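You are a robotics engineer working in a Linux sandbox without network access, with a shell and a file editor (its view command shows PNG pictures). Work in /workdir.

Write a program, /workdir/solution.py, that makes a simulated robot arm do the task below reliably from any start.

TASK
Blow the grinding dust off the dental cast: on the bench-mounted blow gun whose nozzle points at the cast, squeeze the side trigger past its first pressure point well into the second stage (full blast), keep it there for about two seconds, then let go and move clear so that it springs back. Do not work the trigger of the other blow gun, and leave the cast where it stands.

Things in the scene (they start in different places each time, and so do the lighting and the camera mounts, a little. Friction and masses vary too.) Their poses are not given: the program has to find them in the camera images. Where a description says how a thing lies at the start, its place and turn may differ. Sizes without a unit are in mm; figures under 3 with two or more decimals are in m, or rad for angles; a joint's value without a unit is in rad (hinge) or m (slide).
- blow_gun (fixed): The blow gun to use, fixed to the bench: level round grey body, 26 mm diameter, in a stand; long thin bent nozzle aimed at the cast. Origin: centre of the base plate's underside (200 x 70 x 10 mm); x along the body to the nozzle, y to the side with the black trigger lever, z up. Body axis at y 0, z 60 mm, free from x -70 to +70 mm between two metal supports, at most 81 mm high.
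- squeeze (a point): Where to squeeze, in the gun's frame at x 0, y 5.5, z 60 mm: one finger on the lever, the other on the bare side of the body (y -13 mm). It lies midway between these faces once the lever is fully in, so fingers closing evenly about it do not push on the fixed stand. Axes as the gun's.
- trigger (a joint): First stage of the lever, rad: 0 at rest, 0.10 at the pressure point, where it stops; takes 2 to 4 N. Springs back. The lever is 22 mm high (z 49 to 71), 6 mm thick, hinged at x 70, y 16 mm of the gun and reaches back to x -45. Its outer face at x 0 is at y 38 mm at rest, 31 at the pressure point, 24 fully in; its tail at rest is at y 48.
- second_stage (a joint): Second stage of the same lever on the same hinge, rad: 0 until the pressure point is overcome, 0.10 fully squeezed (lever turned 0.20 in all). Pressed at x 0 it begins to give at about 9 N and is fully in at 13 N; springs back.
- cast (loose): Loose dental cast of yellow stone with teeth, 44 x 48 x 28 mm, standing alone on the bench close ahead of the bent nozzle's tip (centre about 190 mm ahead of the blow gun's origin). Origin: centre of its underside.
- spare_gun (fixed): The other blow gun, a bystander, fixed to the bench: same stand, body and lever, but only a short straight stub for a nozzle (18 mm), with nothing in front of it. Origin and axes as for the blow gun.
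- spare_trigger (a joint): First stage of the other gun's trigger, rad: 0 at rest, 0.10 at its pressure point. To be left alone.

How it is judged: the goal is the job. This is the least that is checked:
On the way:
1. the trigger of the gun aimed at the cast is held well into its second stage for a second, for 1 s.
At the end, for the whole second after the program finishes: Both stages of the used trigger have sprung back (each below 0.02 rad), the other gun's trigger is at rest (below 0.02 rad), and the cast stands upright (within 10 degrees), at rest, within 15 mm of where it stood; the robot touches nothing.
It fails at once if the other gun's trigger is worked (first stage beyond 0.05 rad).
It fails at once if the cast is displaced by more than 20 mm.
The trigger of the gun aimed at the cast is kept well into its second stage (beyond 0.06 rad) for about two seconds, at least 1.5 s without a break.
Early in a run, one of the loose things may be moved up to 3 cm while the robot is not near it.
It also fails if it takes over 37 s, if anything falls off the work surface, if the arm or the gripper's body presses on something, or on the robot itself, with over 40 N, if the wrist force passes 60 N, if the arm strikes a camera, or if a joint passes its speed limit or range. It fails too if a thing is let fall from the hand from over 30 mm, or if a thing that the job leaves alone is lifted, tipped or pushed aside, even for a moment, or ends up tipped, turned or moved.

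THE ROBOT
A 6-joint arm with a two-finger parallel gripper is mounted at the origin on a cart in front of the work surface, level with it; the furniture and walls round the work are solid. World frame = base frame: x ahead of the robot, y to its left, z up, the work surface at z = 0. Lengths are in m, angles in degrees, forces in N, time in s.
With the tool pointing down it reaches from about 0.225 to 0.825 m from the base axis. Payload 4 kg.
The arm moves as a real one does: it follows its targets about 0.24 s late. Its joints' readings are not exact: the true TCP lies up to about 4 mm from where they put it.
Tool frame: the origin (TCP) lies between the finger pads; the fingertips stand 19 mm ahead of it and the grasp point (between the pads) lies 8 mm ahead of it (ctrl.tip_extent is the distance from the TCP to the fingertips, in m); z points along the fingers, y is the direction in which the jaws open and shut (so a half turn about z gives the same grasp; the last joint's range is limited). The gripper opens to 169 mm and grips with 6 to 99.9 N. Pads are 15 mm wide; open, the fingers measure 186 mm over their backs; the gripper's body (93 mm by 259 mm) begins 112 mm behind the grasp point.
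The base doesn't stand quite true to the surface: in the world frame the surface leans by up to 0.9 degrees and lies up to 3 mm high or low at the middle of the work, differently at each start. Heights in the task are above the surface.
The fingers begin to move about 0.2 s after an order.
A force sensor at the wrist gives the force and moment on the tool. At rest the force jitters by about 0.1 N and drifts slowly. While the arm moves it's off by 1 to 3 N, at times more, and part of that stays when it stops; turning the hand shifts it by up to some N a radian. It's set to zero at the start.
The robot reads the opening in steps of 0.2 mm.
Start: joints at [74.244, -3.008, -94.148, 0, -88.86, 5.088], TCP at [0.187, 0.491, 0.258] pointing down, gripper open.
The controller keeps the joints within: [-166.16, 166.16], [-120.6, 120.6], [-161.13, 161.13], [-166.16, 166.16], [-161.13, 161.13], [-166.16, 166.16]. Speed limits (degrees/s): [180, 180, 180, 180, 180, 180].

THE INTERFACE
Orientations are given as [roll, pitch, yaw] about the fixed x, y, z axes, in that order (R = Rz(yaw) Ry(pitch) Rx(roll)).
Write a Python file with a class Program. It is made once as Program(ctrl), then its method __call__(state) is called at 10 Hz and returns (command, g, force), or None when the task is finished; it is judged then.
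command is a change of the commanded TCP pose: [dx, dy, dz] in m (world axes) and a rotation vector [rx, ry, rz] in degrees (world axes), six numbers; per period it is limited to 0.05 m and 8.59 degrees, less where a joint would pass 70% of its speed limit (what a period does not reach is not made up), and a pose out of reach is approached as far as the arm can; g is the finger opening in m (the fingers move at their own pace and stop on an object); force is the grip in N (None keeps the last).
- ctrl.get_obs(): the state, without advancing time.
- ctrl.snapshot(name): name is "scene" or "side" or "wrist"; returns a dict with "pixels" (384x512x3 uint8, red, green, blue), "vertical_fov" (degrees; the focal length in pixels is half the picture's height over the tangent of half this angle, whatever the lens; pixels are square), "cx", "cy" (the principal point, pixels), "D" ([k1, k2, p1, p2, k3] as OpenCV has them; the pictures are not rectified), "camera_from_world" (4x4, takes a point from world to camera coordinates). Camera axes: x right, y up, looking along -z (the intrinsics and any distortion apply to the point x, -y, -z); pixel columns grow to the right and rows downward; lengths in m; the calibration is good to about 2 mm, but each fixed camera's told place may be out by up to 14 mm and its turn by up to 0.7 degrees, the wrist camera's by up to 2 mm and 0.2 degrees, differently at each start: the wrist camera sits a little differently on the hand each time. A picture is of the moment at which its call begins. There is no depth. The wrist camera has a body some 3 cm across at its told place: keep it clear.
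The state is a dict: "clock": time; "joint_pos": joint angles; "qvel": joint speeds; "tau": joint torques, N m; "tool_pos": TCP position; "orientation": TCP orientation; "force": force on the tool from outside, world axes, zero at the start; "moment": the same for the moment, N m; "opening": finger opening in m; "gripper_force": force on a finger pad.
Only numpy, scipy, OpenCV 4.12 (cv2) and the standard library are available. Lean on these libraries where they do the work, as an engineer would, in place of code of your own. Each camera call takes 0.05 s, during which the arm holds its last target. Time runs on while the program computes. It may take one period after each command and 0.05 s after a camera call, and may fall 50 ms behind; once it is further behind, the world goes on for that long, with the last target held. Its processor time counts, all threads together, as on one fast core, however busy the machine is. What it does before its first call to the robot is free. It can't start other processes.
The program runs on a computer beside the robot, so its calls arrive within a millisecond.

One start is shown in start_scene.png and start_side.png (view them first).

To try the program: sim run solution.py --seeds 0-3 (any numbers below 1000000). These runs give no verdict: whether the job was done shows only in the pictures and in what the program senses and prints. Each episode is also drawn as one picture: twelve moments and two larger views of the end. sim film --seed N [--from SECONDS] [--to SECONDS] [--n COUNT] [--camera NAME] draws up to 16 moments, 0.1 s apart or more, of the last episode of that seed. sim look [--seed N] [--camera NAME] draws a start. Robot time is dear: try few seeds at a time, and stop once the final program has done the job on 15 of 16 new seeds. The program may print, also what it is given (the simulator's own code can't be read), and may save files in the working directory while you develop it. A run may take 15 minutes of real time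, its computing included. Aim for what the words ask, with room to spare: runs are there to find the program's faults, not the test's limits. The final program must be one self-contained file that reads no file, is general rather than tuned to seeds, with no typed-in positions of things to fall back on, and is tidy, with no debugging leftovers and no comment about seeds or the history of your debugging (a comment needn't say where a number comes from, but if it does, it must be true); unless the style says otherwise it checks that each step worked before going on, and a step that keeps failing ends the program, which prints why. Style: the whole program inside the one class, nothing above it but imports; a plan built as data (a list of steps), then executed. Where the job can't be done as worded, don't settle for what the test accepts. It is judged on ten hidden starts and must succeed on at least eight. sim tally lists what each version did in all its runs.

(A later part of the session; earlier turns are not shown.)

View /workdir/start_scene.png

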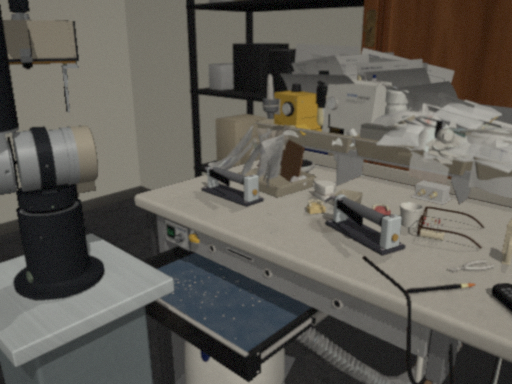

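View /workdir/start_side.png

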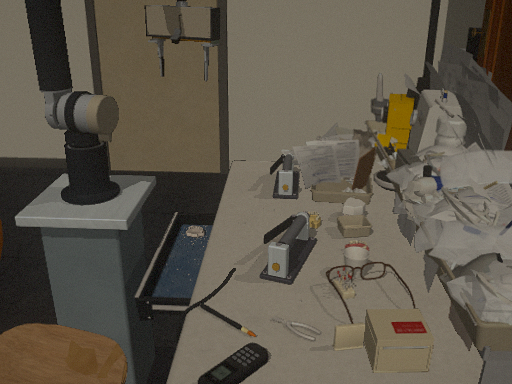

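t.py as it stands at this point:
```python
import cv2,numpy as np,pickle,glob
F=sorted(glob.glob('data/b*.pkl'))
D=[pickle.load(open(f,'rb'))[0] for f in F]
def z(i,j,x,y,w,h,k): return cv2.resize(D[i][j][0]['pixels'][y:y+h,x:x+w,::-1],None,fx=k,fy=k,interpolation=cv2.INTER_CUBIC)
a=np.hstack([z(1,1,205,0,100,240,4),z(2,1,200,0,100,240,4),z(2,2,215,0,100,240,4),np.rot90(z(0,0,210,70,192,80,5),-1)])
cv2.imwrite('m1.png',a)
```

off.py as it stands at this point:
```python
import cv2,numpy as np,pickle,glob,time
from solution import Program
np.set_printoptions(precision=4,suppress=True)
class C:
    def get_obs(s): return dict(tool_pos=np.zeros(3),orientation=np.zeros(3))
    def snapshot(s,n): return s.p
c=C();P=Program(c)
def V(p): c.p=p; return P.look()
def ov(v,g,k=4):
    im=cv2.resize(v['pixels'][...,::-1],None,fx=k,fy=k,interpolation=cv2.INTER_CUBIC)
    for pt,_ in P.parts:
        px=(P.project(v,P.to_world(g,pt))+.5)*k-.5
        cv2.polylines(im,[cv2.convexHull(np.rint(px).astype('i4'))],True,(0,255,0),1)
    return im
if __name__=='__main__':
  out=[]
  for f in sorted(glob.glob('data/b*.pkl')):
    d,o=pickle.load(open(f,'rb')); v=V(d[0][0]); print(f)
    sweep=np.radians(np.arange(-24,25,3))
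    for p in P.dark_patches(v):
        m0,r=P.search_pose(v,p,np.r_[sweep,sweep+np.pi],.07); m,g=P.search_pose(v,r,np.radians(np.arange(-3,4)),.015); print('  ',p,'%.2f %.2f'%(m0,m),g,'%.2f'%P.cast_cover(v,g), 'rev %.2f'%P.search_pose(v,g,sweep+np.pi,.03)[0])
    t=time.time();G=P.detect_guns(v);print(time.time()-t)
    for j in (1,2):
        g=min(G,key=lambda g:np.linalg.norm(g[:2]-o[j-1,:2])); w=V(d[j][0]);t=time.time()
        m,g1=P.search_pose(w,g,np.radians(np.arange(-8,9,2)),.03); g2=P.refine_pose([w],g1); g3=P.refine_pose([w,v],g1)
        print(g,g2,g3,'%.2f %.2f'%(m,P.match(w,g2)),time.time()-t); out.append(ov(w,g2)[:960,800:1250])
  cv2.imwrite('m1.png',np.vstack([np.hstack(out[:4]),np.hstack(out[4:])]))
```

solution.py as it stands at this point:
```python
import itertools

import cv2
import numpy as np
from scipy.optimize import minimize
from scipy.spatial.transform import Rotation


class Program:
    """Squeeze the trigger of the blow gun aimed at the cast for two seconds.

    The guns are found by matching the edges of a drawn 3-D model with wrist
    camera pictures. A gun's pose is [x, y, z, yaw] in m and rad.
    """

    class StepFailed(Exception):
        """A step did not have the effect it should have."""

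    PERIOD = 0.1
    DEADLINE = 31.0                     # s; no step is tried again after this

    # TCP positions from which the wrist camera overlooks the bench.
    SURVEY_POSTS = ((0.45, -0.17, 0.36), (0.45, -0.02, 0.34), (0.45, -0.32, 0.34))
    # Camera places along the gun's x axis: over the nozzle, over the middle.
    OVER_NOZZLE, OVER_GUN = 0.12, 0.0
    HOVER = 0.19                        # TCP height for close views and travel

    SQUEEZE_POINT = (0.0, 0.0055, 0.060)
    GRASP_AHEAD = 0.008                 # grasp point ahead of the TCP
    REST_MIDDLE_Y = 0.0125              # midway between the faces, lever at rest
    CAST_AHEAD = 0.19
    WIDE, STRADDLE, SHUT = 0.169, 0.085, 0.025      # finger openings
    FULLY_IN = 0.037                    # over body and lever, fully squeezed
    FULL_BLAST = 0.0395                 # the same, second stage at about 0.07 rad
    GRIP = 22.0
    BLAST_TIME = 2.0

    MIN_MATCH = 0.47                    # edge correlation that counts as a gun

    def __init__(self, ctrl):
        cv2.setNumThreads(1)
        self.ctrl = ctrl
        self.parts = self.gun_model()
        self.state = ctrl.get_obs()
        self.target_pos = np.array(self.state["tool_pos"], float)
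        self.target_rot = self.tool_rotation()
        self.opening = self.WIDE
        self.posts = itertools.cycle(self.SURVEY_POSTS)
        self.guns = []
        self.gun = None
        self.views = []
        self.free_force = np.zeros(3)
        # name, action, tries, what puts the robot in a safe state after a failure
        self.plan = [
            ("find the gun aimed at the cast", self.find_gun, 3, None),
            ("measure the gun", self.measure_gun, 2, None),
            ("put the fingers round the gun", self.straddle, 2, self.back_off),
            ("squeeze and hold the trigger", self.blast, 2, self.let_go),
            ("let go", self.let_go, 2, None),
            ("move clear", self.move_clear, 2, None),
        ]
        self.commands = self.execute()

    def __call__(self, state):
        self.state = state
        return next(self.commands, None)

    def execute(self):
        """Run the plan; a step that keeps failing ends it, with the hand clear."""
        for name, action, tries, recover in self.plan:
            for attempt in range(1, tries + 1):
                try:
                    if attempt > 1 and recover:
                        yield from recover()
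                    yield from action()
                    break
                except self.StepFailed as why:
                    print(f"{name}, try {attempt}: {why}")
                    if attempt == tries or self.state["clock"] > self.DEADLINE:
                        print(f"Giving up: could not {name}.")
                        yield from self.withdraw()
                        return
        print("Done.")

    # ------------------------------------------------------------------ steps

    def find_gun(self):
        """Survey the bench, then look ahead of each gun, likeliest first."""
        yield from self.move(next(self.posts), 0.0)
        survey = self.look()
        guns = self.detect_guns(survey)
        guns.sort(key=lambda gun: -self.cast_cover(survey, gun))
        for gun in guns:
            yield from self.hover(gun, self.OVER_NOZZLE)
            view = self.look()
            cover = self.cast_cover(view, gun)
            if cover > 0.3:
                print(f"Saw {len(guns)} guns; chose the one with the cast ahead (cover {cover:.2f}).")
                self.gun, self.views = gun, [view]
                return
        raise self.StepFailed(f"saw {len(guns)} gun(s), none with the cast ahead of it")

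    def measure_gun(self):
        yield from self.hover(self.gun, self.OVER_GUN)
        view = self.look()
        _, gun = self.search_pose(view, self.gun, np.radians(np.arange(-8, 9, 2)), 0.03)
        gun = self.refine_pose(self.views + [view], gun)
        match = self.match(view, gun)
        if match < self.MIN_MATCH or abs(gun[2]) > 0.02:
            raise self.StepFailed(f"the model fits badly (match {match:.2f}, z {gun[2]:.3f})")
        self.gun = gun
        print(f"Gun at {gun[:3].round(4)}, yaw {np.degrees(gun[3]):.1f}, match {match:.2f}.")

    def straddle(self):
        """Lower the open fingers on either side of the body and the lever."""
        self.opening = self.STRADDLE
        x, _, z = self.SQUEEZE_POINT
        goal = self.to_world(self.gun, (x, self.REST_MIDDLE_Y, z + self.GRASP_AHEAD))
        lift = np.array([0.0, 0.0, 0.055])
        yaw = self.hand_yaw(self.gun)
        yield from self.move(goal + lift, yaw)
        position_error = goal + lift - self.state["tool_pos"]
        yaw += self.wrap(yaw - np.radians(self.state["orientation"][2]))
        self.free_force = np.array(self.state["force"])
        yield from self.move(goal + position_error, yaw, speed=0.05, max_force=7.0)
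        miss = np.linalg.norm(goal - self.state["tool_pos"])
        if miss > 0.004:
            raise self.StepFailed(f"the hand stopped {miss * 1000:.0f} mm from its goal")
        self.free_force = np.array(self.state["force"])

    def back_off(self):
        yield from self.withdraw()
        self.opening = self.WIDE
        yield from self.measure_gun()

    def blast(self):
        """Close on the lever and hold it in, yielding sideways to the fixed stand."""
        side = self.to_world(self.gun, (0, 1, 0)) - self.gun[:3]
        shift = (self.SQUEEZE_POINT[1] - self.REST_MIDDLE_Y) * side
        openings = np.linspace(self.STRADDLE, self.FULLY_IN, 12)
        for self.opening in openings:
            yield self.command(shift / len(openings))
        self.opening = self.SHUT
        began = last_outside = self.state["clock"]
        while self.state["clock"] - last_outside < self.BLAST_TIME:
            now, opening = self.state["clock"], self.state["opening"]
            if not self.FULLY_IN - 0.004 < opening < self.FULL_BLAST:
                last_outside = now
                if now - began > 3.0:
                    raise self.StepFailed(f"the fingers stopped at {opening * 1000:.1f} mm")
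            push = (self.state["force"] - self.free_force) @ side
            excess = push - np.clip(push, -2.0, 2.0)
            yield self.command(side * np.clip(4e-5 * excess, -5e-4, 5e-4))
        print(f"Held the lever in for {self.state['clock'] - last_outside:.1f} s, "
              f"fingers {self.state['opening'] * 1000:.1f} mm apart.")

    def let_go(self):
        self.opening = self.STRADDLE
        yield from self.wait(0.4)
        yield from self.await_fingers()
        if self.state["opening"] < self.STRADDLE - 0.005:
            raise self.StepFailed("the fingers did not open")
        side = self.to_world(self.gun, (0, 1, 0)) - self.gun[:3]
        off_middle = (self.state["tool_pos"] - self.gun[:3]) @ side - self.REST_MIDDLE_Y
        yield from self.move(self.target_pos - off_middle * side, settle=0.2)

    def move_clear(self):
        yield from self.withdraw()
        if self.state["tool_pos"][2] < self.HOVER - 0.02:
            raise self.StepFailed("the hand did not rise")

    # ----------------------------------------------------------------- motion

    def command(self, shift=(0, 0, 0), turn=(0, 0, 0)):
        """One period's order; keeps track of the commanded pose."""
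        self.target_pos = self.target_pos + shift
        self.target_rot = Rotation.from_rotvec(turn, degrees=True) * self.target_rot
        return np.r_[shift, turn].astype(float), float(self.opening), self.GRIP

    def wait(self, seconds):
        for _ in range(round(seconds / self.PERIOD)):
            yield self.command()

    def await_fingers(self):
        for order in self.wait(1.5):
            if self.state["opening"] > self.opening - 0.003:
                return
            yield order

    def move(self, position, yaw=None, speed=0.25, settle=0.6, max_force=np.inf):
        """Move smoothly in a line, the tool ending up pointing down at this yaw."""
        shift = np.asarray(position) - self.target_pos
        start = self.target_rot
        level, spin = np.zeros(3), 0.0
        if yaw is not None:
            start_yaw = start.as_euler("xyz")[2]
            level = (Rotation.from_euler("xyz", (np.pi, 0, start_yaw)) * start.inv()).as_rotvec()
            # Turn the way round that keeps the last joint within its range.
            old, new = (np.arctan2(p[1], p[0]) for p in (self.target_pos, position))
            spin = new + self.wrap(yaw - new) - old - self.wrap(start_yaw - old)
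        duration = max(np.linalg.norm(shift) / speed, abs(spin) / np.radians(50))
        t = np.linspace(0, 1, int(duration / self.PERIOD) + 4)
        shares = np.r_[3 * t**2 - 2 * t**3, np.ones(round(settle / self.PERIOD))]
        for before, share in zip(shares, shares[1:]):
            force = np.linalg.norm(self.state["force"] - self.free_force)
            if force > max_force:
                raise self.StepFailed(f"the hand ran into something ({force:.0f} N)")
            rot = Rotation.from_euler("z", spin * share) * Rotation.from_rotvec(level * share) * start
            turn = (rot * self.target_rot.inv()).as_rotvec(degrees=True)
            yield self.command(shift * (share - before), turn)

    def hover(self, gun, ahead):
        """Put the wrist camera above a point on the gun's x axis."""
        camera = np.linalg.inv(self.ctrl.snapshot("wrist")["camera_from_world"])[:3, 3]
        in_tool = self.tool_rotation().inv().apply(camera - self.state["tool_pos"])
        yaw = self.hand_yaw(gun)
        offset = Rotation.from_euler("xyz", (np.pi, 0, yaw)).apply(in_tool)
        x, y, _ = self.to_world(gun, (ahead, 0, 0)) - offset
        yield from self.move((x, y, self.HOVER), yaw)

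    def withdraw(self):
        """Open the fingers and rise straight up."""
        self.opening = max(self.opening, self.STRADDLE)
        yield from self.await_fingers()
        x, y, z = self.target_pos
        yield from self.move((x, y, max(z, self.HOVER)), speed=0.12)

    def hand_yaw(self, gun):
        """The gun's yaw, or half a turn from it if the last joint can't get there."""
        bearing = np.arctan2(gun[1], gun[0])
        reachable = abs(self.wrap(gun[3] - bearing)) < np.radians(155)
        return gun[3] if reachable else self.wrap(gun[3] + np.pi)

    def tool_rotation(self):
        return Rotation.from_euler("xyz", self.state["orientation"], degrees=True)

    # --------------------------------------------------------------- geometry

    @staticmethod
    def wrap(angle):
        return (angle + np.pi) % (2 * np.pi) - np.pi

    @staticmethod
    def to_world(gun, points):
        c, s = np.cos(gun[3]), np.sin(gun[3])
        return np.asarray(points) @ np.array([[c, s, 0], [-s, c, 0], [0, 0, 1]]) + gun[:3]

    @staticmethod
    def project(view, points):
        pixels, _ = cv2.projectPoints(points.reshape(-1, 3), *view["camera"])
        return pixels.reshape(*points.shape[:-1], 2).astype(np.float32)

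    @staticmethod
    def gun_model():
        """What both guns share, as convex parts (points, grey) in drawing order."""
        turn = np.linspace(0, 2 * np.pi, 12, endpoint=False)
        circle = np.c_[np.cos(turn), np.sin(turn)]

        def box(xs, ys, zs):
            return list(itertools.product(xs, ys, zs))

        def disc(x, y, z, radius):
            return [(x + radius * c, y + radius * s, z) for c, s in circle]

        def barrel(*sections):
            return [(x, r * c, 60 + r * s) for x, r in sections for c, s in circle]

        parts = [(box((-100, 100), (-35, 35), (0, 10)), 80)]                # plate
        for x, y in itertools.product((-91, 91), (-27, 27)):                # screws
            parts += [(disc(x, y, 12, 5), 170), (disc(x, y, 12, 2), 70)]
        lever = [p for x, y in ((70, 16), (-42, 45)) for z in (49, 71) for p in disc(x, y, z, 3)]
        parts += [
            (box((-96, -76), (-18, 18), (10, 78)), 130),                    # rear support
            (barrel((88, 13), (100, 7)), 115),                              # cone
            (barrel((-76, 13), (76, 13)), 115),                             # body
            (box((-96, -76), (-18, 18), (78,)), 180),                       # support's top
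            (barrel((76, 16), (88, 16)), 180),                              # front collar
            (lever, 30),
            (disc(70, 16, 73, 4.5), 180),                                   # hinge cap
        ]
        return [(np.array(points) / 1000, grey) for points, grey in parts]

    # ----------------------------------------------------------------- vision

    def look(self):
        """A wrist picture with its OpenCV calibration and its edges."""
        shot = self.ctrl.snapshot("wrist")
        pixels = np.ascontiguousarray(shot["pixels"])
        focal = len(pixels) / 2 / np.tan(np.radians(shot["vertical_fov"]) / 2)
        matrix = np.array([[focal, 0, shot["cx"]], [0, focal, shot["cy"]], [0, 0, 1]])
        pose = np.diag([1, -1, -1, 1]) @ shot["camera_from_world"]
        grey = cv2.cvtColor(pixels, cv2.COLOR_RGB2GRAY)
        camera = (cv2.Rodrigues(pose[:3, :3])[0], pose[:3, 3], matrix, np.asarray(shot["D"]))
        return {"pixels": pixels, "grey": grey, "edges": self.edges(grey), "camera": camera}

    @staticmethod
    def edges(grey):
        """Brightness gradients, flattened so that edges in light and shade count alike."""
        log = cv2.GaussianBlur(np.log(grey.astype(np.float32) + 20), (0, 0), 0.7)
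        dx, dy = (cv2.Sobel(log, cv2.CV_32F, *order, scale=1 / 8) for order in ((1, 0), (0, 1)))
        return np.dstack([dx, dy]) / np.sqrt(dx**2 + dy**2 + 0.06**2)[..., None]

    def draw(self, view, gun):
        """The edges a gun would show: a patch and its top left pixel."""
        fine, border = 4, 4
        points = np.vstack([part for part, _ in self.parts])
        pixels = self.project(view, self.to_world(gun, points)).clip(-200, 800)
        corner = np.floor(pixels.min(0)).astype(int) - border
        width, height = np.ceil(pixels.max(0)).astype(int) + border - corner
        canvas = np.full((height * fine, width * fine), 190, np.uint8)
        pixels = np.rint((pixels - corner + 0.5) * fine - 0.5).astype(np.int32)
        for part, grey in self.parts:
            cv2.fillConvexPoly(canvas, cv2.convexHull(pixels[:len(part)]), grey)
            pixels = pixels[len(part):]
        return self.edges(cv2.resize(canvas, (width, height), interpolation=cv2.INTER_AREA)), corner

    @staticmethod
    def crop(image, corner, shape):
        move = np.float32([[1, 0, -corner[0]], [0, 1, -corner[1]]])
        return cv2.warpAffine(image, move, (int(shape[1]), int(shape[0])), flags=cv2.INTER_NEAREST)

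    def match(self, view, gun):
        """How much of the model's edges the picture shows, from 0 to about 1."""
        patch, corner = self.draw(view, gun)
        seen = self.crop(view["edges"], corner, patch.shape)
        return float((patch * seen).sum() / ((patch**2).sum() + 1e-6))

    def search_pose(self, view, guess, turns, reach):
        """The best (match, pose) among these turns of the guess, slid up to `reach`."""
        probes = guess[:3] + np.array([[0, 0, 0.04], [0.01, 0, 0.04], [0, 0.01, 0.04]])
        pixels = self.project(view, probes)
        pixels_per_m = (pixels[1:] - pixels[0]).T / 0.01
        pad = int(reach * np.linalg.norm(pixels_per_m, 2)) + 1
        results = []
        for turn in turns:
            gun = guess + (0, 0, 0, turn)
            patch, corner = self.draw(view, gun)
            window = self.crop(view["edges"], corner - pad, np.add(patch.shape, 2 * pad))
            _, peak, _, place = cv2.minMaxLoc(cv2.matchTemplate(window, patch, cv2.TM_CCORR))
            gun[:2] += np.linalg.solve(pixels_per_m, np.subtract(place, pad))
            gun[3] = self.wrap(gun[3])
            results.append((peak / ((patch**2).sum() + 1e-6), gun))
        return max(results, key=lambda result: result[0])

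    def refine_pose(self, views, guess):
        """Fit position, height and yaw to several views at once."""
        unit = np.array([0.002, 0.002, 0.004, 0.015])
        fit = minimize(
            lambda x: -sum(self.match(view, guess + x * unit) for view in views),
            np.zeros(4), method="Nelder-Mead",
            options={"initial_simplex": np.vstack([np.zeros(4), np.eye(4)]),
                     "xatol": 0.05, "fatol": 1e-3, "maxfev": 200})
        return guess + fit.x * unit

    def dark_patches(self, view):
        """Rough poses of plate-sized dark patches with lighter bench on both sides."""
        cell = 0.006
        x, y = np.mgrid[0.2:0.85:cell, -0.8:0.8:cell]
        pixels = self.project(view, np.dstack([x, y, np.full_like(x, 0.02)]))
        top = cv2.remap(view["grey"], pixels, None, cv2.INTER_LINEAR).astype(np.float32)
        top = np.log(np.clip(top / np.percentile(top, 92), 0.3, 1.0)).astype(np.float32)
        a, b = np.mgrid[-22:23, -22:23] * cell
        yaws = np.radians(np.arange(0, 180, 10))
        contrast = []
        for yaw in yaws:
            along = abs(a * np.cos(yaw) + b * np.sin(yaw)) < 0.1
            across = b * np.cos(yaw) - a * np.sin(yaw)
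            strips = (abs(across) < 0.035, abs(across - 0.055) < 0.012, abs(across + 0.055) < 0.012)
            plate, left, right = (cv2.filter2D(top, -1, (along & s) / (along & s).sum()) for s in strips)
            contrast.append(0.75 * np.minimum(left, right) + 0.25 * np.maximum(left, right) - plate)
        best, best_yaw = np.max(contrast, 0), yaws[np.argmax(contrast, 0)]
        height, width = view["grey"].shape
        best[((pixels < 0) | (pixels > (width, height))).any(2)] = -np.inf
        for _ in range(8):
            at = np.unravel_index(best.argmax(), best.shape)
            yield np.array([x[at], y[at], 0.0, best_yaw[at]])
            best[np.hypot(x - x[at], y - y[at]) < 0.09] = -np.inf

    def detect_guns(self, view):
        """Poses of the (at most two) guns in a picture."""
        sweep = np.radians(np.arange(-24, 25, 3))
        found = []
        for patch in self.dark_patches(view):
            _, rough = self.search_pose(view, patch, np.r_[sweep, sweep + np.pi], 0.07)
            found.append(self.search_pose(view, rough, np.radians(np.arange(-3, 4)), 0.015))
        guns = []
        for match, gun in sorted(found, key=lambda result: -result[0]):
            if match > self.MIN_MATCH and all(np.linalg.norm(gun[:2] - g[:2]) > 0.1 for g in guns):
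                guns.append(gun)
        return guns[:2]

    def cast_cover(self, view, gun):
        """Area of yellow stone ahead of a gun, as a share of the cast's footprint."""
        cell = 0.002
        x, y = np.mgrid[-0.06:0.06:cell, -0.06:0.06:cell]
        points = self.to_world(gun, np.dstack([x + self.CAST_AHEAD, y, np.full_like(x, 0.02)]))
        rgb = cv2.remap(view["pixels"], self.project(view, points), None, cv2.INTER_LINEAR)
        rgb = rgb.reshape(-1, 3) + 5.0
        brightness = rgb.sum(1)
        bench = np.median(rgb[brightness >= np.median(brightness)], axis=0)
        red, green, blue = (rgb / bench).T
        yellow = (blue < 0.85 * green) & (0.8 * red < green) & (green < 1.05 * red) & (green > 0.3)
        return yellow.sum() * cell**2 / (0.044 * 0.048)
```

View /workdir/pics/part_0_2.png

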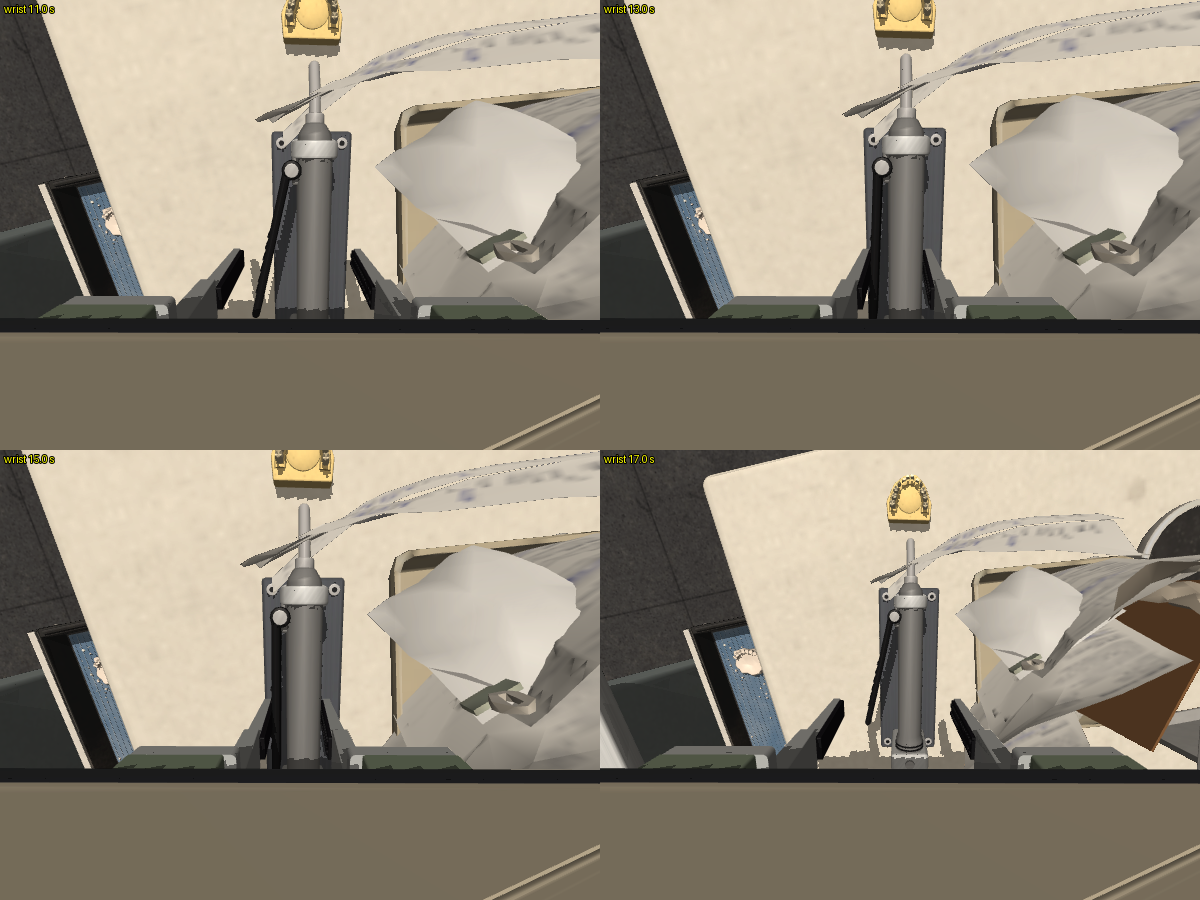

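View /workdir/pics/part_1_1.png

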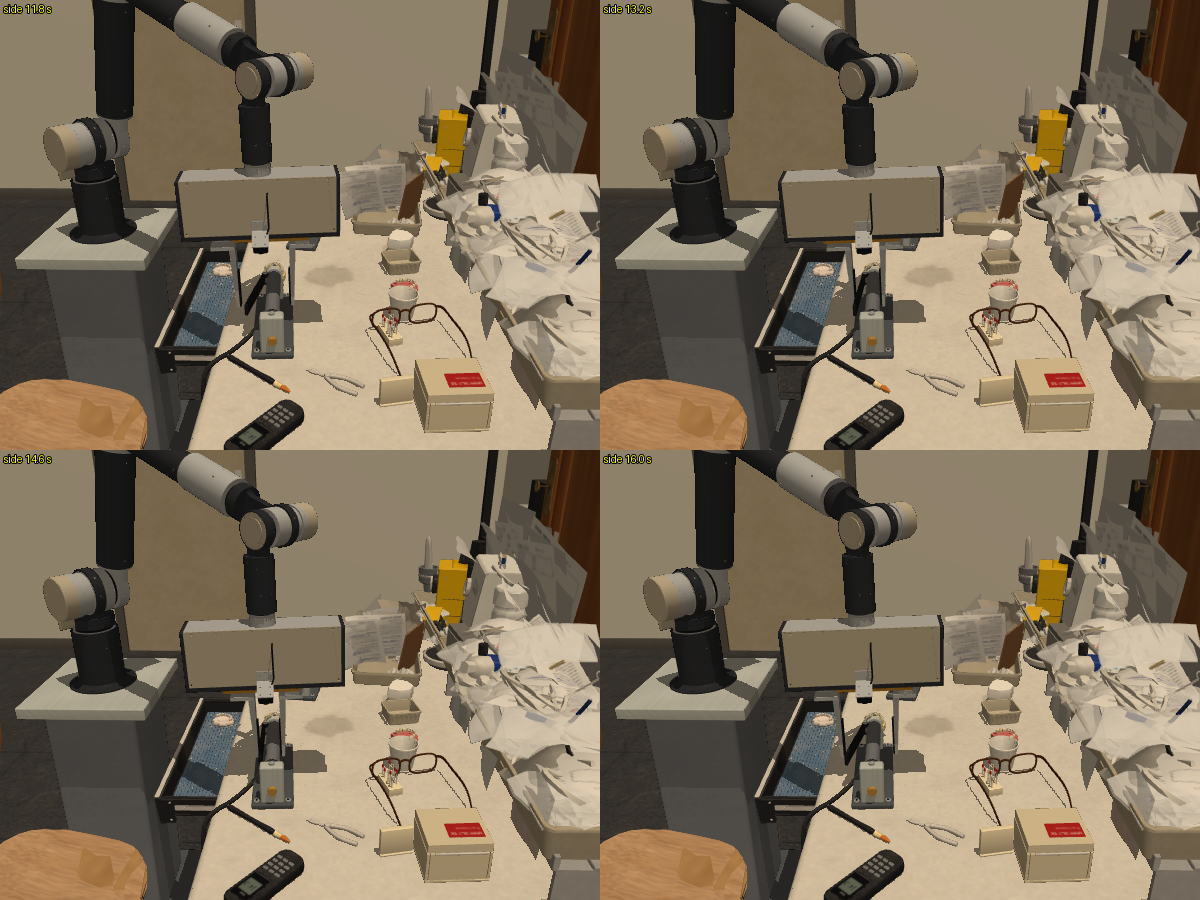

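```bash
cd /workdir; cat > t.py <<'E'
import cv2,numpy as np,pickle,glob
I=[pickle.load(open(f,'rb'))[0][0][0]['pixels'] for f in sorted(glob.glob('data/b*.pkl'))]+[pickle.load(open(f,'rb'))[0][1]['pixels'] for f in sorted(glob.glob('data/r*.pkl'))]
o=[]
for im in I:
    im=im[:200];rgb=im+5.;g=rgb.sum(2);b=np.median(rgb[g>np.percentile(g,65)],0);r,gr,bl=(rgb/b).transpose(2,0,1)
    ok=(.8*r<gr)&(gr<1.05*r)&(gr>.3);q=bl/gr
    m=np.zeros_like(im)
    for t,c in((.9,(120,0,0)),(.85,(0,160,0)),(.8,(0,0,255)),(.75,(255,255,255))): m[ok&(q<t)]=c
    o.append(np.vstack([im[...,::-1],m]))
cv2.imwrite('m1.png',np.vstack([np.hstack(o[:3]),np.hstack(o[3:])]))
E
python3 t.py
```

View /workdir/m1.png

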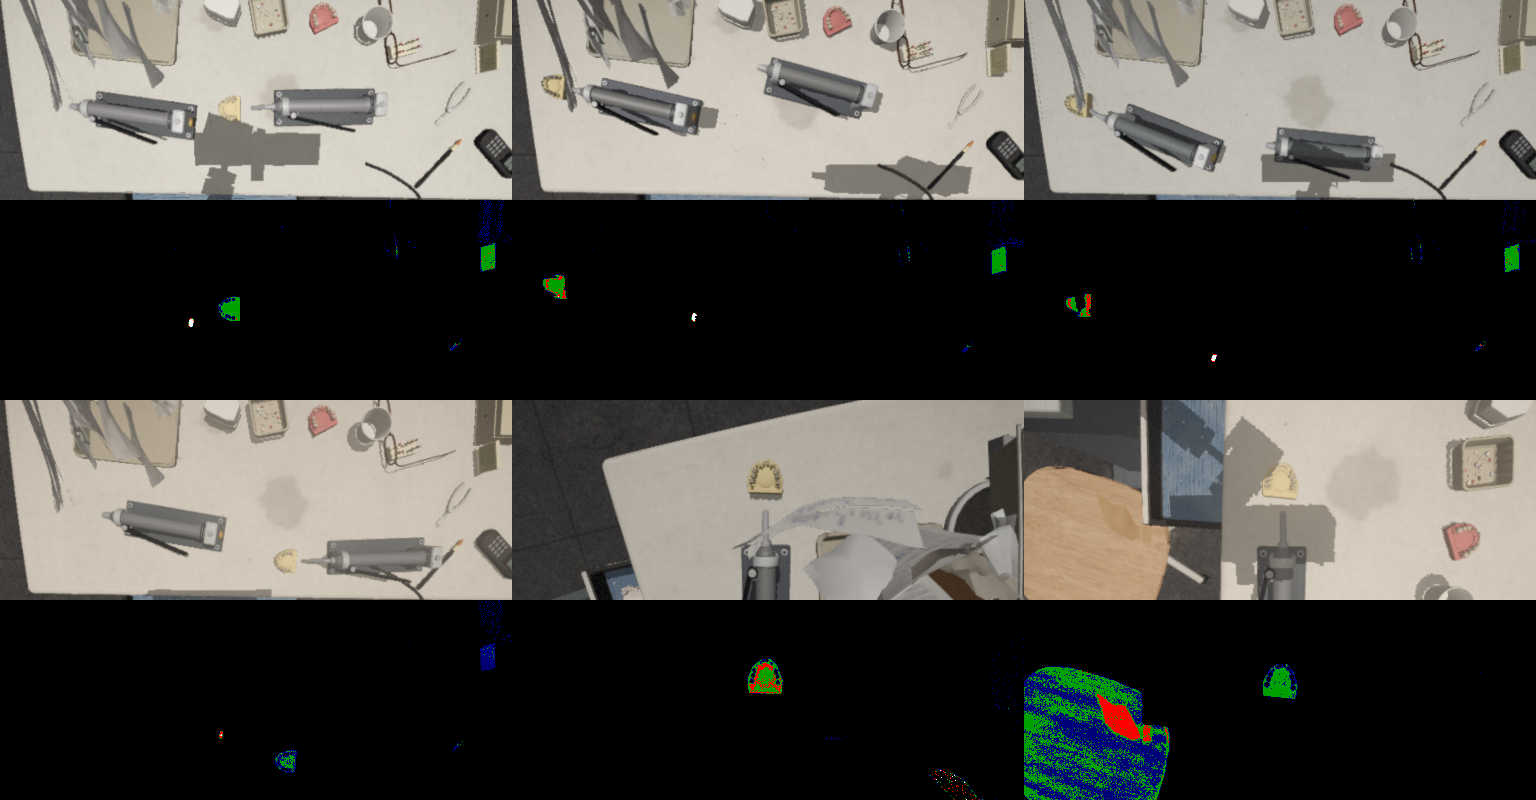

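```bash
cd /workdir; python3 - <<'E'
s=open('solution.py').read()
i=s.index('    def cast_cover')
s=s[:i]+'''    def cast_cover(self, view, gun):
        """Area of a free-standing yellow blob ahead of a gun, in cast footprints."""
        cell = 0.002
        x, y = np.mgrid[-0.08:0.08:cell, -0.08:0.08:cell]
        points = self.to_world(gun, np.dstack([x + self.CAST_AHEAD, y, np.full_like(x, 0.02)]))
        rgb = cv2.remap(view["pixels"], self.project(view, points), None, cv2.INTER_LINEAR)
        rgb = cv2.GaussianBlur(rgb + 5.0, (0, 0), 0.8)
        brightness = rgb.sum(2)
        bench = np.median(rgb[brightness >= np.median(brightness)], axis=0)
        red, green, blue = cv2.split(rgb / bench)
        stone = (0.8 * red < green) & (green < 1.05 * red) & (green > 0.3)
        covers = [0.0]
        for palest in (0.90, 0.85):
            labels, count = label(stone & (blue < palest * green))
            rim = np.r_[labels[0], labels[-1], labels[:, 0], labels[:, -1]]
            areas = np.bincount(labels.ravel()) * cell**2 / self.CAST_FOOTPRINT
            covers += [areas[i] for i in range(1, count + 1) if i not in rim and areas[i] < 1.6]
        return max(covers)
'''
def rep(a,b):
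    global s
    assert s.count(a)==1,a
    s=s.replace(a,b)
rep('from scipy.optimize','from scipy.ndimage import label\nfrom scipy.optimize')
rep('    CAST_AHEAD = 0.19\n','    CAST_AHEAD = 0.19\n    CAST_FOOTPRINT = 0.044 * 0.048\n')
rep('FULL_BLAST = 0.0395                 # the same, second stage at about 0.07 rad','FULL_BLAST = 0.0385                 # the same, second stage at about 0.08 rad')
rep('''    MIN_MATCH = 0.47                    # edge correlation that counts as a gun
''','''    MIN_MATCH = 0.47                    # edge match that counts as a gun
    MIN_COVER = 0.3                     # yellow area that counts as the cast, in footprints
''')
rep('cover > 0.3','cover > self.MIN_COVER')
rep('        self.parts = self.gun_model()\n','        self.models = {lever: self.gun_model(lever) for lever in (0.0, 0.05, 0.1, 0.2)}\n')
rep('''    def gun_model():
        """What both guns share, as convex parts (points, grey) in drawing order."""''','''    def gun_model(lever_angle):
        """What both guns share, as convex parts (points, grey) in drawing order."""''')
rep('''        lever = [p for x, y in ((70, 16), (-42, 45)) for z''','''        splay = 0.26 - lever_angle
        tail = (70 - 114 * np.cos(splay), 16 + 114 * np.sin(splay))
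        lever = [p for x, y in ((70, 16), tail) for z''')
rep('def draw(self, view, gun):','def draw(self, view, gun, lever=0.0):')
rep('        points = np.vstack([part for part, _ in self.parts])','        parts = self.models[lever]\n        points = np.vstack([part for part, _ in parts])')
rep('for part, grey in self.parts:','for part, grey in parts:')
rep('''def match(self, view, gun):
        """How much of the model's edges the picture shows, from 0 to about 1."""
        patch, corner = self.draw(view, gun)''','''def match(self, view, gun, lever=0.0):
        """How much of the model's edges the picture shows, from 0 to about 1."""
        patch, corner = self.draw(view, gun, lever)''')
rep('''            raise self.StepFailed("the hand did not rise")
''','''            raise self.StepFailed("the hand did not rise")

    def check_lever(self):
        yield from self.wait(0.2)
        view = self.look()
        _, gun = self.search_pose(view, self.gun, [0.0], 0.01)
        lever = max(self.models, key=lambda angle: self.match(view, gun, angle))
        if lever > 0:
            raise self.StepFailed(f"the lever seems to be still {lever:.2f} rad in")
''')
rep('''            ("move clear", self.move_clear, 2, None),
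''','''            ("move clear", self.move_clear, 2, None),
            ("see the lever back at rest", self.check_lever, 2, None),
''')
rep('''        yaw += self.wrap(yaw - np.radians(self.state["orientation"][2]))
''','')
rep('print("Done.")','print("Done: the hand is clear and the lever has sprung back.")')
open('solution.py','w').write(s)
E
cat > t.py <<'E'
from off import *
for f in sorted(glob.glob('data/b*.pkl')):
    v=V(pickle.load(open(f,'rb'))[0][0][0]); print([(g,round(P.match(v,g),2),P.cast_cover(v,g)) for g in P.detect_guns(v)])
for f in sorted(glob.glob('data/r*.pkl')):
    v,l,g=pickle.load(open(f,'rb')); print(P.cast_cover(v[1],g),[round(P.match(v[2],g,a),2) for a in P.models],P.refine_pose(v[1:3],g),P.refine_pose(v[2:3],g))
E
python3 t.py; mkdir -p old; mv data/r* old; cat solution.py tail.py > dev.py; sim run dev.py --seeds 4-7
```

```text
[(array([0.5337, 0.0473, 0.    , 1.4312]), 0.77, 0.0), (array([ 0.5498, -0.306 ,  0.    ,  1.6057]), 0.7, np.float64(0.7367424242424243))]
[(array([ 0.5875, -0.2654,  0.    ,  1.3265]), 0.76, 0.0), (array([0.5534, 0.0632, 0.    , 1.3439]), 0.75, np.float64(0.7727272727272728))]
[(array([0.4914, 0.0491, 0.    , 1.1868]), 0.86, np.float64(0.581439393939394)), (array([ 0.4689, -0.2631,  0.    ,  1.4835]), 0.79, np.float64(0.07196969696969698))]
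[(array([ 0.5174, -0.0077,  0.    ,  1.3963]), 0.75, 0.0), (array([ 0.4559, -0.4175,  0.    ,  1.6232]), 0.65, np.float64(0.6875000000000001))]
0.7840909090909092 [0.65, 0.6, 0.37, 0.49] [ 0.5504  0.0656 -0.0048  1.3436] [ 0.5521  0.0658 -0.0053  1.3426]
0.7045454545454546 [0.57, 0.52, 0.37, 0.38] [ 0.4606 -0.4196 -0.0045  1.6169] [ 0.4616 -0.4191 -0.0047  1.6147]
seed 4: ran (19.66 s, 0.76 s of it while the program computed)
  peaks (forces smoothed over 0.04 s; joint_speed as a share of its limit): {'wrist_N': 15.34, 'joint_speed': 0.3}
  printed:
    Saw 2 guns; chose the one with the cast ahead (cover 0.77).
    Gun at [ 0.4421  0.0767 -0.0026], yaw 87.6, match 0.69.
    Held the lever in for 2.0 s, fingers 35.8 mm apart.
    Done: the hand is clear and the lever has sprung back.
    data/r1799216246495.pkl
seed 5: ran (19.75 s, 0.65 s of it while the program computed)
  peaks (forces smoothed over 0.04 s; joint_speed as a share of its limit): {'wrist_N': 11.29, 'joint_speed': 0.41}
  printed:
    Saw 2 guns; chose the one with the cast ahead (cover 0.76).
    Gun at [ 0.542  -0.3468 -0.0104], yaw 95.0, match 0.66.
    Held the lever in for 2.0 s, fingers 35.6 mm apart.
    Done: the hand is clear and the lever has sprung back.
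    data/r1799216245492.pkl
seed 6: ran (19.37 s, 0.77 s of it while the program computed)
  peaks (forces smoothed over 0.04 s; joint_speed as a share of its limit): {'wrist_N': 15.06, 'joint_speed': 0.3}
  printed:
    Saw 2 guns; chose the one with the cast ahead (cover 0.57).
    Gun at [ 0.537  -0.0054 -0.001 ], yaw 75.5, match 0.79.
    Held the lever in for 2.0 s, fingers 35.8 mm apart.
    Done: the hand is clear and the lever has sprung back.
    data/r1799216245239.pkl
seed 7: ran (19.59 s, 0.79 s of it while the program computed)
  peaks (forces smoothed over 0.04 s; joint_speed as a share of its limit): {'wrist_N': 12.11, 'joint_speed': 0.32}
  printed:
    Saw 2 guns; chose the one with the cast ahead (cover 0.77).
    Gun at [ 0.5021 -0.1664 -0.0038], yaw 80.2, match 0.74.
    Held the lever in for 2.0 s, fingers 35.6 mm apart.
    Done: the hand is clear and the lever has sprung back.
    data/r1799216247938.pkl
seed 4 drawn, picture: /workdir/pics/film_13_4.png
seed 5 drawn, picture: /workdir/pics/film_13_5.png
seed 6 drawn, picture: /workdir/pics/film_13_6.png
seed 7 drawn, picture: /workdir/pics/film_13_7.png
4 run
```

```bash
cd /workdir; cat > t.py <<'E'
from off import *
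o=[]
for f in sorted(glob.glob('data/r*.pkl')):
    v,l,g=pickle.load(open(f,'rb')); _,h=P.search_pose(v[-1],g,[0.],.01); print([round(P.match(v[-1],h,a),2) for a in P.models],[(round(P.match(v[0],k),2),round(P.cast_cover(v[0],k),2)) for k in P.detect_guns(v[0])])
    o.append(np.hstack([v[i]['pixels'][:280,:,::-1] for i in (0,1,-1)]))
cv2.imwrite('m1.png',np.vstack(o))
E
python3 t.py
```

View /workdir/m1.png

```text
[0.79, 0.59, 0.53, 0.56] [(0.81, np.float64(0.88)), (0.8, 0.0)]
[0.73, 0.54, 0.49, 0.49] [(0.77, 0.0), (0.71, np.float64(0.78))]
[0.67, 0.48, 0.42, 0.45] [(0.79, np.float64(0.9)), (0.68, 0.0)]
[0.67, 0.46, 0.43, 0.46] [(0.75, np.float64(0.77)), (0.72, 0.0)]
```

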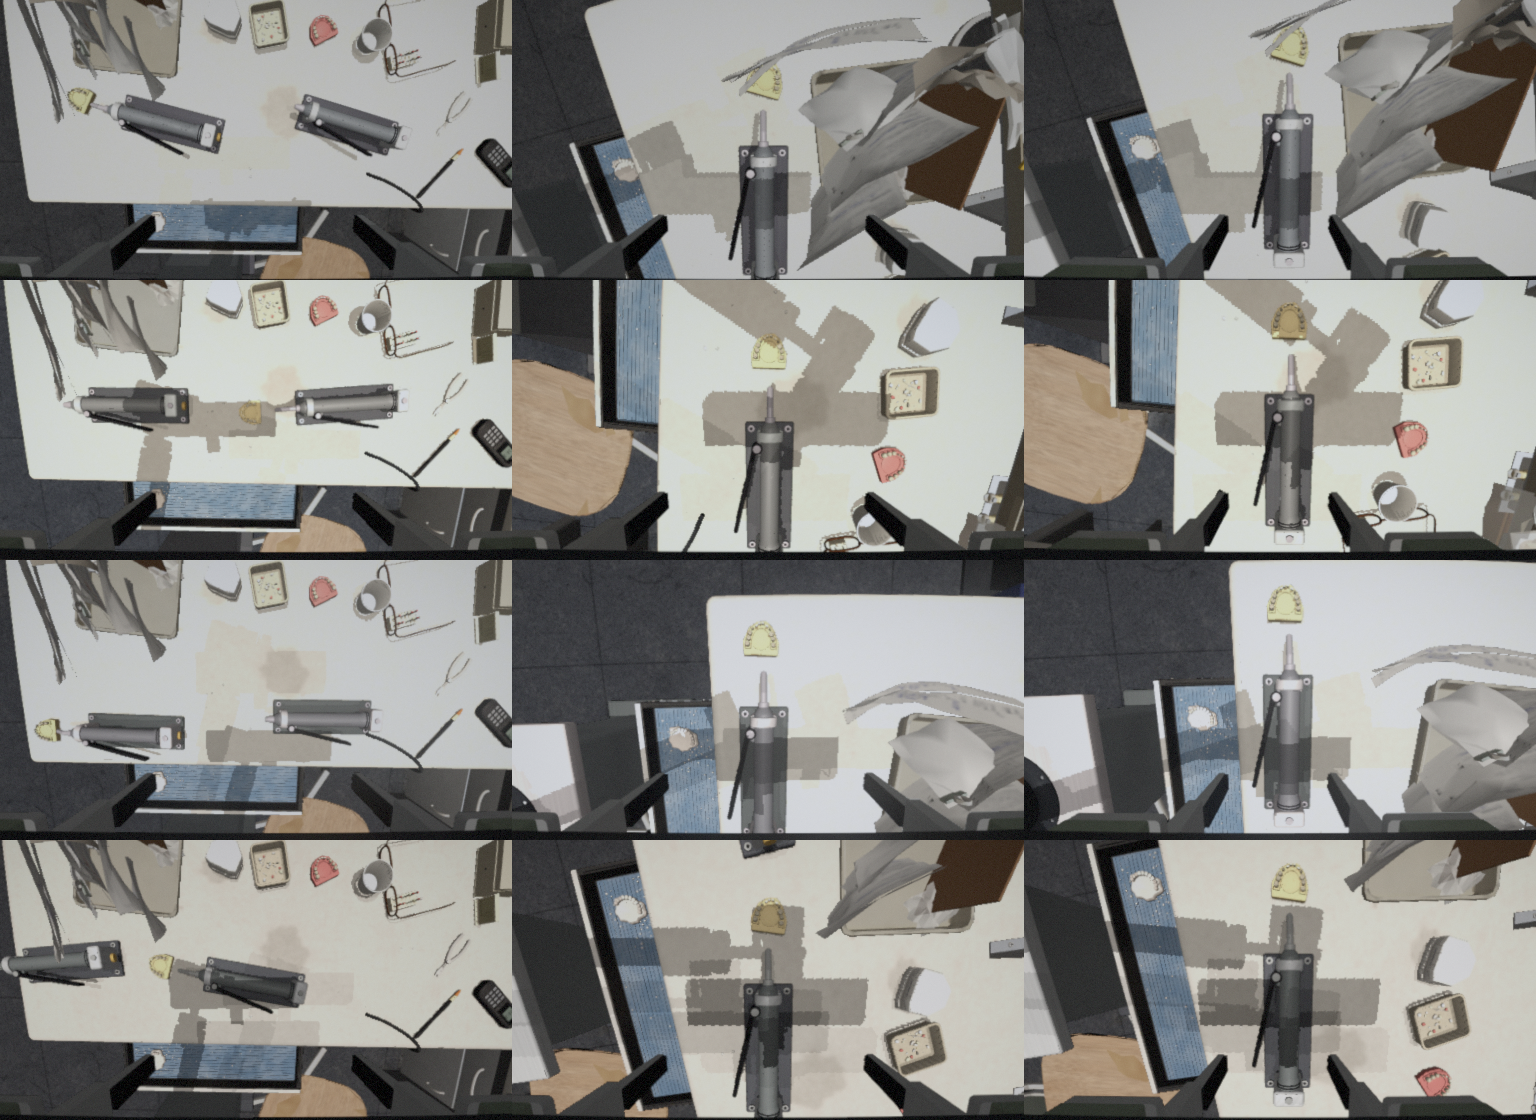

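```bash
cd /workdir; cat > stress.py <<'E'
from off import *
for f in sorted(glob.glob('data/r*.pkl')+glob.glob('old/r*.pkl')):
    v,l,g=pickle.load(open(f,'rb')); c=P.to_world(g,(.19,0,0));r=[]
    for w in v[:3]:
        b=max((round(float(P.cast_cover(w,np.array([x,y-.19,0,np.pi/2]))),2),round(float(x),2),round(float(y),2)) for x in np.arange(.38,.68,.03) for y in np.arange(-.3,.42,.03) if max(abs(x-c[0]),abs(y-c[1]))>.1)
        r.append((round(float(P.cast_cover(w,g)),2),b))
    print(f[-8:],r)
E
python3 stress.py
```

```text
5239.pkl [(0.88, (0.55, 0.68, -0.21)), (0.58, (0.11, 0.53, -0.09)), (0.05, (0.9, 0.68, -0.18))]
5492.pkl [(0.83, (0.51, 0.68, -0.18)), (0.82, (1.05, 0.68, -0.15)), (0.0, (0.18, 0.38, -0.27))]
6495.pkl [(0.91, (0.19, 0.68, -0.15)), (0.77, (0.38, 0.38, 0.09)), (0.01, (0.7, 0.41, 0.03))]
7938.pkl [(0.78, (0.12, 0.59, 0.15)), (0.78, (0.15, 0.41, -0.27)), (0.0, (0.01, 0.38, -0.24))]
8535.pkl [(0.79, (0.08, 0.59, 0.03)), (0.78, (0.06, 0.68, 0.09)), (0.0, (0.29, 0.41, -0.15))]
9345.pkl [(0.68, (0.06, 0.56, -0.03)), (0.7, (0.0, 0.68, 0.39)), (0.16, (0.09, 0.53, 0.39))]
```

```bash
cd /workdir; cat > t.py <<'E'
from off import *
from scipy.ndimage import label
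def blobs(view,gun):
        cell = 0.002
        x, y = np.mgrid[-0.08:0.08:cell, -0.08:0.08:cell]
        points = P.to_world(gun, np.dstack([x + .19, y, np.full_like(x, 0.02)]))
        rgb = cv2.remap(view["pixels"], P.project(view, points), None, cv2.INTER_LINEAR)
        rgb = cv2.GaussianBlur(rgb + 5.0, (0, 0), 0.8)
        brightness = rgb.sum(2)
        bench = np.median(rgb[brightness >= np.median(brightness)], axis=0)
        red, green, blue = cv2.split(rgb / bench)
        stone = (0.8 * red < green) & (green < 1.05 * red) & (green > 0.3)
        for palest in (0.90, 0.85,.8):
            labels, count = label(stone & (blue < palest * green))
            rim = np.r_[labels[0], labels[-1], labels[:, 0], labels[:, -1]]
            areas = np.bincount(labels.ravel()) * cell**2 / P.CAST_FOOTPRINT
            for i in range(1,count+1):
                if i not in rim and .2<areas[i]<1.6:
                    m=labels==i;c=rgb[m];yield (np.median(c[:,2]/c[:,1]),np.median(c[:,1]/c[:,0]),np.median((blue/green)[m]),np.median((green/red)[m]),areas[i])
np.set_printoptions(precision=2)
for f in sorted(glob.glob('data/r*.pkl')+glob.glob('old/r*.pkl')):
    v,l,g=pickle.load(open(f,'rb')); c=P.to_world(g,(.19,0,0))
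    for w in v[:3]:
        F=[b for x in np.arange(.38,.68,.03) for y in np.arange(-.3,.42,.03) if max(abs(x-c[0]),abs(y-c[1]))>.1 for b in blobs(w,np.array([x,y-.19,0,np.pi/2]))]
        print(f[-8:],'T',np.array(list(blobs(w,g))[:1]),'F',np.array(sorted(F)[:1]))
E
python3 t.py
cat > t2.py <<'E'
from off import *
o=[]
for f in sorted(glob.glob('data/r*.pkl')+glob.glob('old/r*.pkl')):
    v,l,g=pickle.load(open(f,'rb')); o.append((v[1],g))
for f in sorted(glob.glob('data/b*.pkl')):
    d,k=pickle.load(open(f,'rb'));G=P.detect_guns(V(d[0][0]))
    for j in(1,2):
        g=min(G,key=lambda g:np.linalg.norm(g[:2]-k[j-1,:2])); o.append((V(d[0][0]),g))
x,y=np.mgrid[.2:.08:-.0004,.02:-.02:-.0004]
cv2.imwrite('m1.png',np.hstack([cv2.remap(w['pixels'],P.project(w,P.to_world(g,np.dstack([x,y,x*0+.058]))),None,cv2.INTER_CUBIC)[...,::-1] for w,g in o]))
E
python3 t2.py
```

View /workdir/m1.png

```text
5239.pkl T [[0.8  0.99 0.8  0.98 0.88]] F [[0.88 0.96 0.89 0.95 0.54]]
5239.pkl T [[0.78 0.99 0.79 0.99 0.58]] F []
5239.pkl T [] F [[0.88 0.95 0.89 0.95 0.83]]
5492.pkl T [[0.77 0.9  0.8  0.89 0.83]] F [[0.86 0.94 0.89 0.92 0.5 ]]
5492.pkl T [[0.81 1.   0.83 0.98 0.82]] F [[0.86 0.94 0.89 0.92 0.73]]
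5492.pkl T [] F []
6495.pkl T [[0.8  0.99 0.8  0.98 0.91]] F []
6495.pkl T [[0.84 1.   0.82 0.99 0.77]] F [[0.95 0.95 0.88 0.94 0.33]]
6495.pkl T [] F [[0.95 0.97 0.9  0.97 0.7 ]]
7938.pkl T [[0.78 0.97 0.82 0.98 0.78]] F []
7938.pkl T [[0.76 0.9  0.8  0.91 0.78]] F []
7938.pkl T [] F []
8535.pkl T [[0.77 0.92 0.82 0.94 0.79]] F []
8535.pkl T [[0.76 0.91 0.81 0.94 0.78]] F []
8535.pkl T [] F [[0.93 0.97 0.85 0.96 0.29]]
9345.pkl T [[0.8  0.91 0.86 0.95 0.68]] F []
9345.pkl T [[0.79 0.91 0.85 0.95 0.7 ]] F []
9345.pkl T [] F []
```

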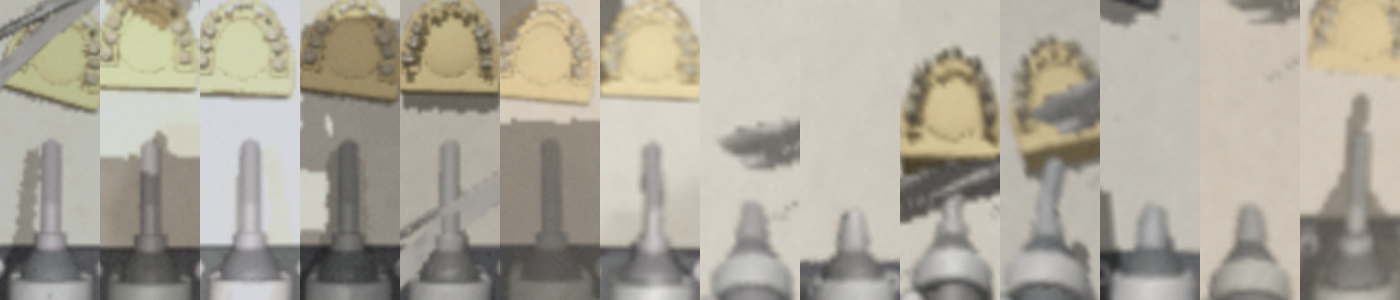

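```bash
cd /workdir; python3 - <<'E'
s=open('solution.py').read()
def rep(a,b):
    global s
    assert s.count(a)==1,a
    s=s.replace(a,b)
i=s.index('        for gun in guns:\n            yield from self.hover'); j=s.index('    def measure_gun')
s=s[:i]+'''        seen = []
        for gun in guns:
            yield from self.hover(gun, self.OVER_NOZZLE)
            view = self.look()
            cover = max(self.cast_cover(view, gun), self.cast_cover(survey, gun))
            cast = min(cover / self.CLEAR_COVER, 1.0)
            nozzle = min(self.nozzle_contrast(view, gun) / self.CLEAR_NOZZLE, 1.0)
            print(f"Gun near {gun[:2].round(2)}: cast ahead {cast:.2f}, long nozzle {nozzle:.2f}.")
            seen.append((2 * cast + nozzle, gun, view))
            if min(cast, nozzle) > 0.7:
                break
        seen.sort(key=lambda entry: -entry[0])
        best, second = ([entry[0] for entry in seen] + [0.0, 0.0])[:2]
        if best < 1.5 or best - second < 0.5:
            raise self.StepFailed(f"saw {len(guns)} gun(s), none clearly the one aimed at the cast")
        _, self.gun, self.nozzle_view = seen[0]

'''+s[j:]
rep('self.views = []','self.nozzle_view = None')
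rep('self.views + [view]','[self.nozzle_view, view]')
rep('abs(gun[2]) > 0.02:','abs(gun[2]) > 0.025:')
rep('    MIN_COVER = 0.3                     # yellow area that counts as the cast, in footprints\n','''    CLEAR_COVER = 0.5                   # yellow area, in footprints, that is clearly the cast
    CLEAR_NOZZLE = 0.10                 # edge contrast that is clearly a long nozzle
''')
rep('((0.45, -0.17, 0.36), (0.45, -0.02, 0.34), (0.45, -0.32, 0.34))','((0.45, -0.15, 0.36), (0.45, 0.02, 0.34), (0.45, -0.32, 0.34))')
i=s.index('        red, green, blue = cv2.split(rgb / bench)')
s=s[:i]+'''        # Only half the bench's tint is put down to the light: the bench itself is beige.
        red, green, blue = cv2.split(rgb / np.sqrt(bench * bench[1]))
        stone = (0.8 * red < green) & (green < 1.06 * red) & (green > 0.25)
        paleness = blue / green
        covers = [0.0]
        for limit in (0.88, 0.85, 0.82):
            labels, count = label(stone & (paleness < limit))
            rim = np.r_[labels[0], labels[-1], labels[:, 0], labels[:, -1]]
            areas = np.bincount(labels.ravel()) * cell**2 / self.CAST_FOOTPRINT
            covers += [areas[i] for i in range(1, count + 1)
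                       if 0.1 < areas[i] < 1.6 and i not in rim
                       and np.median(paleness[labels == i]) < 0.855]
        return max(covers)

    def nozzle_contrast(self, view, gun):
        """Strength of two edges a nozzle's width apart, beyond where a stub ends."""
        x, y = np.mgrid[125:141, -14:15] / 1000
        points = self.to_world(gun, np.dstack([x, y, np.full_like(x, 0.058)]))
        strip = cv2.remap(view["grey"], self.project(view, points), None, cv2.INTER_LINEAR)
        profile = np.log(np.median(strip, axis=0) + 20.0)
        steps = abs(profile[3:] - profile[:-3])
        return np.minimum(steps[8:], steps[:-8]).max()
'''
open('solution.py','w').write(s)
E
python3 stress.py; cat > t.py <<'E'
from off import *
for f in sorted(glob.glob('data/r*.pkl')+glob.glob('old/r*.pkl')):
    v,l,g=pickle.load(open(f,'rb')); k=min(P.detect_guns(v[0]),key=lambda k:np.linalg.norm(k[:2]-g[:2])); print(P.nozzle_contrast(v[1],k),P.nozzle_contrast(v[1],g))
for f in sorted(glob.glob('data/b*.pkl')):
    d,k=pickle.load(open(f,'rb'));G=P.detect_guns(V(d[0][0]))
    for j in(1,2):
        g=min(G,key=lambda g:np.linalg.norm(g[:2]-k[j-1,:2])); print('%.2f %.3f'%(P.cast_cover(V(d[0][0]),g),P.nozzle_contrast(V(d[j][0]),g)))
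E
python3 t.py
```

```text
5239.pkl [(0.84, (0.0, 0.68, 0.39)), (0.55, (0.0, 0.68, 0.39)), (0.0, (0.0, 0.68, 0.39))]
5492.pkl [(0.82, (0.1, 0.59, 0.03)), (0.8, (0.0, 0.68, 0.39)), (0.0, (0.14, 0.38, -0.27))]
6495.pkl [(0.86, (0.0, 0.68, 0.39)), (0.72, (0.0, 0.68, 0.39)), (0.0, (0.0, 0.68, 0.39))]
7938.pkl [(0.78, (0.12, 0.59, 0.15)), (0.78, (0.0, 0.68, 0.39)), (0.0, (0.0, 0.68, 0.39))]
8535.pkl [(0.8, (0.0, 0.68, 0.39)), (0.8, (0.12, 0.38, -0.0)), (0.0, (0.48, 0.41, -0.15))]
9345.pkl [(0.76, (0.0, 0.68, 0.39)), (0.76, (0.0, 0.68, 0.39)), (0.15, (0.0, 0.68, 0.39))]
0.06044135415350116 0.11122563511022499
0.14261410719884182 0.11660448513693922
0.1886765486763311 0.17185025692665867
0.16877733168619713 0.17705244411394272
0.18869100507943504 0.18550120971133488
0.16589667712655398 0.1552405981912841
0.74 0.289
0.00 0.058
0.00 0.006
0.77 0.000
0.58 0.000
0.00 0.005
0.00 0.009
0.76 0.255
```

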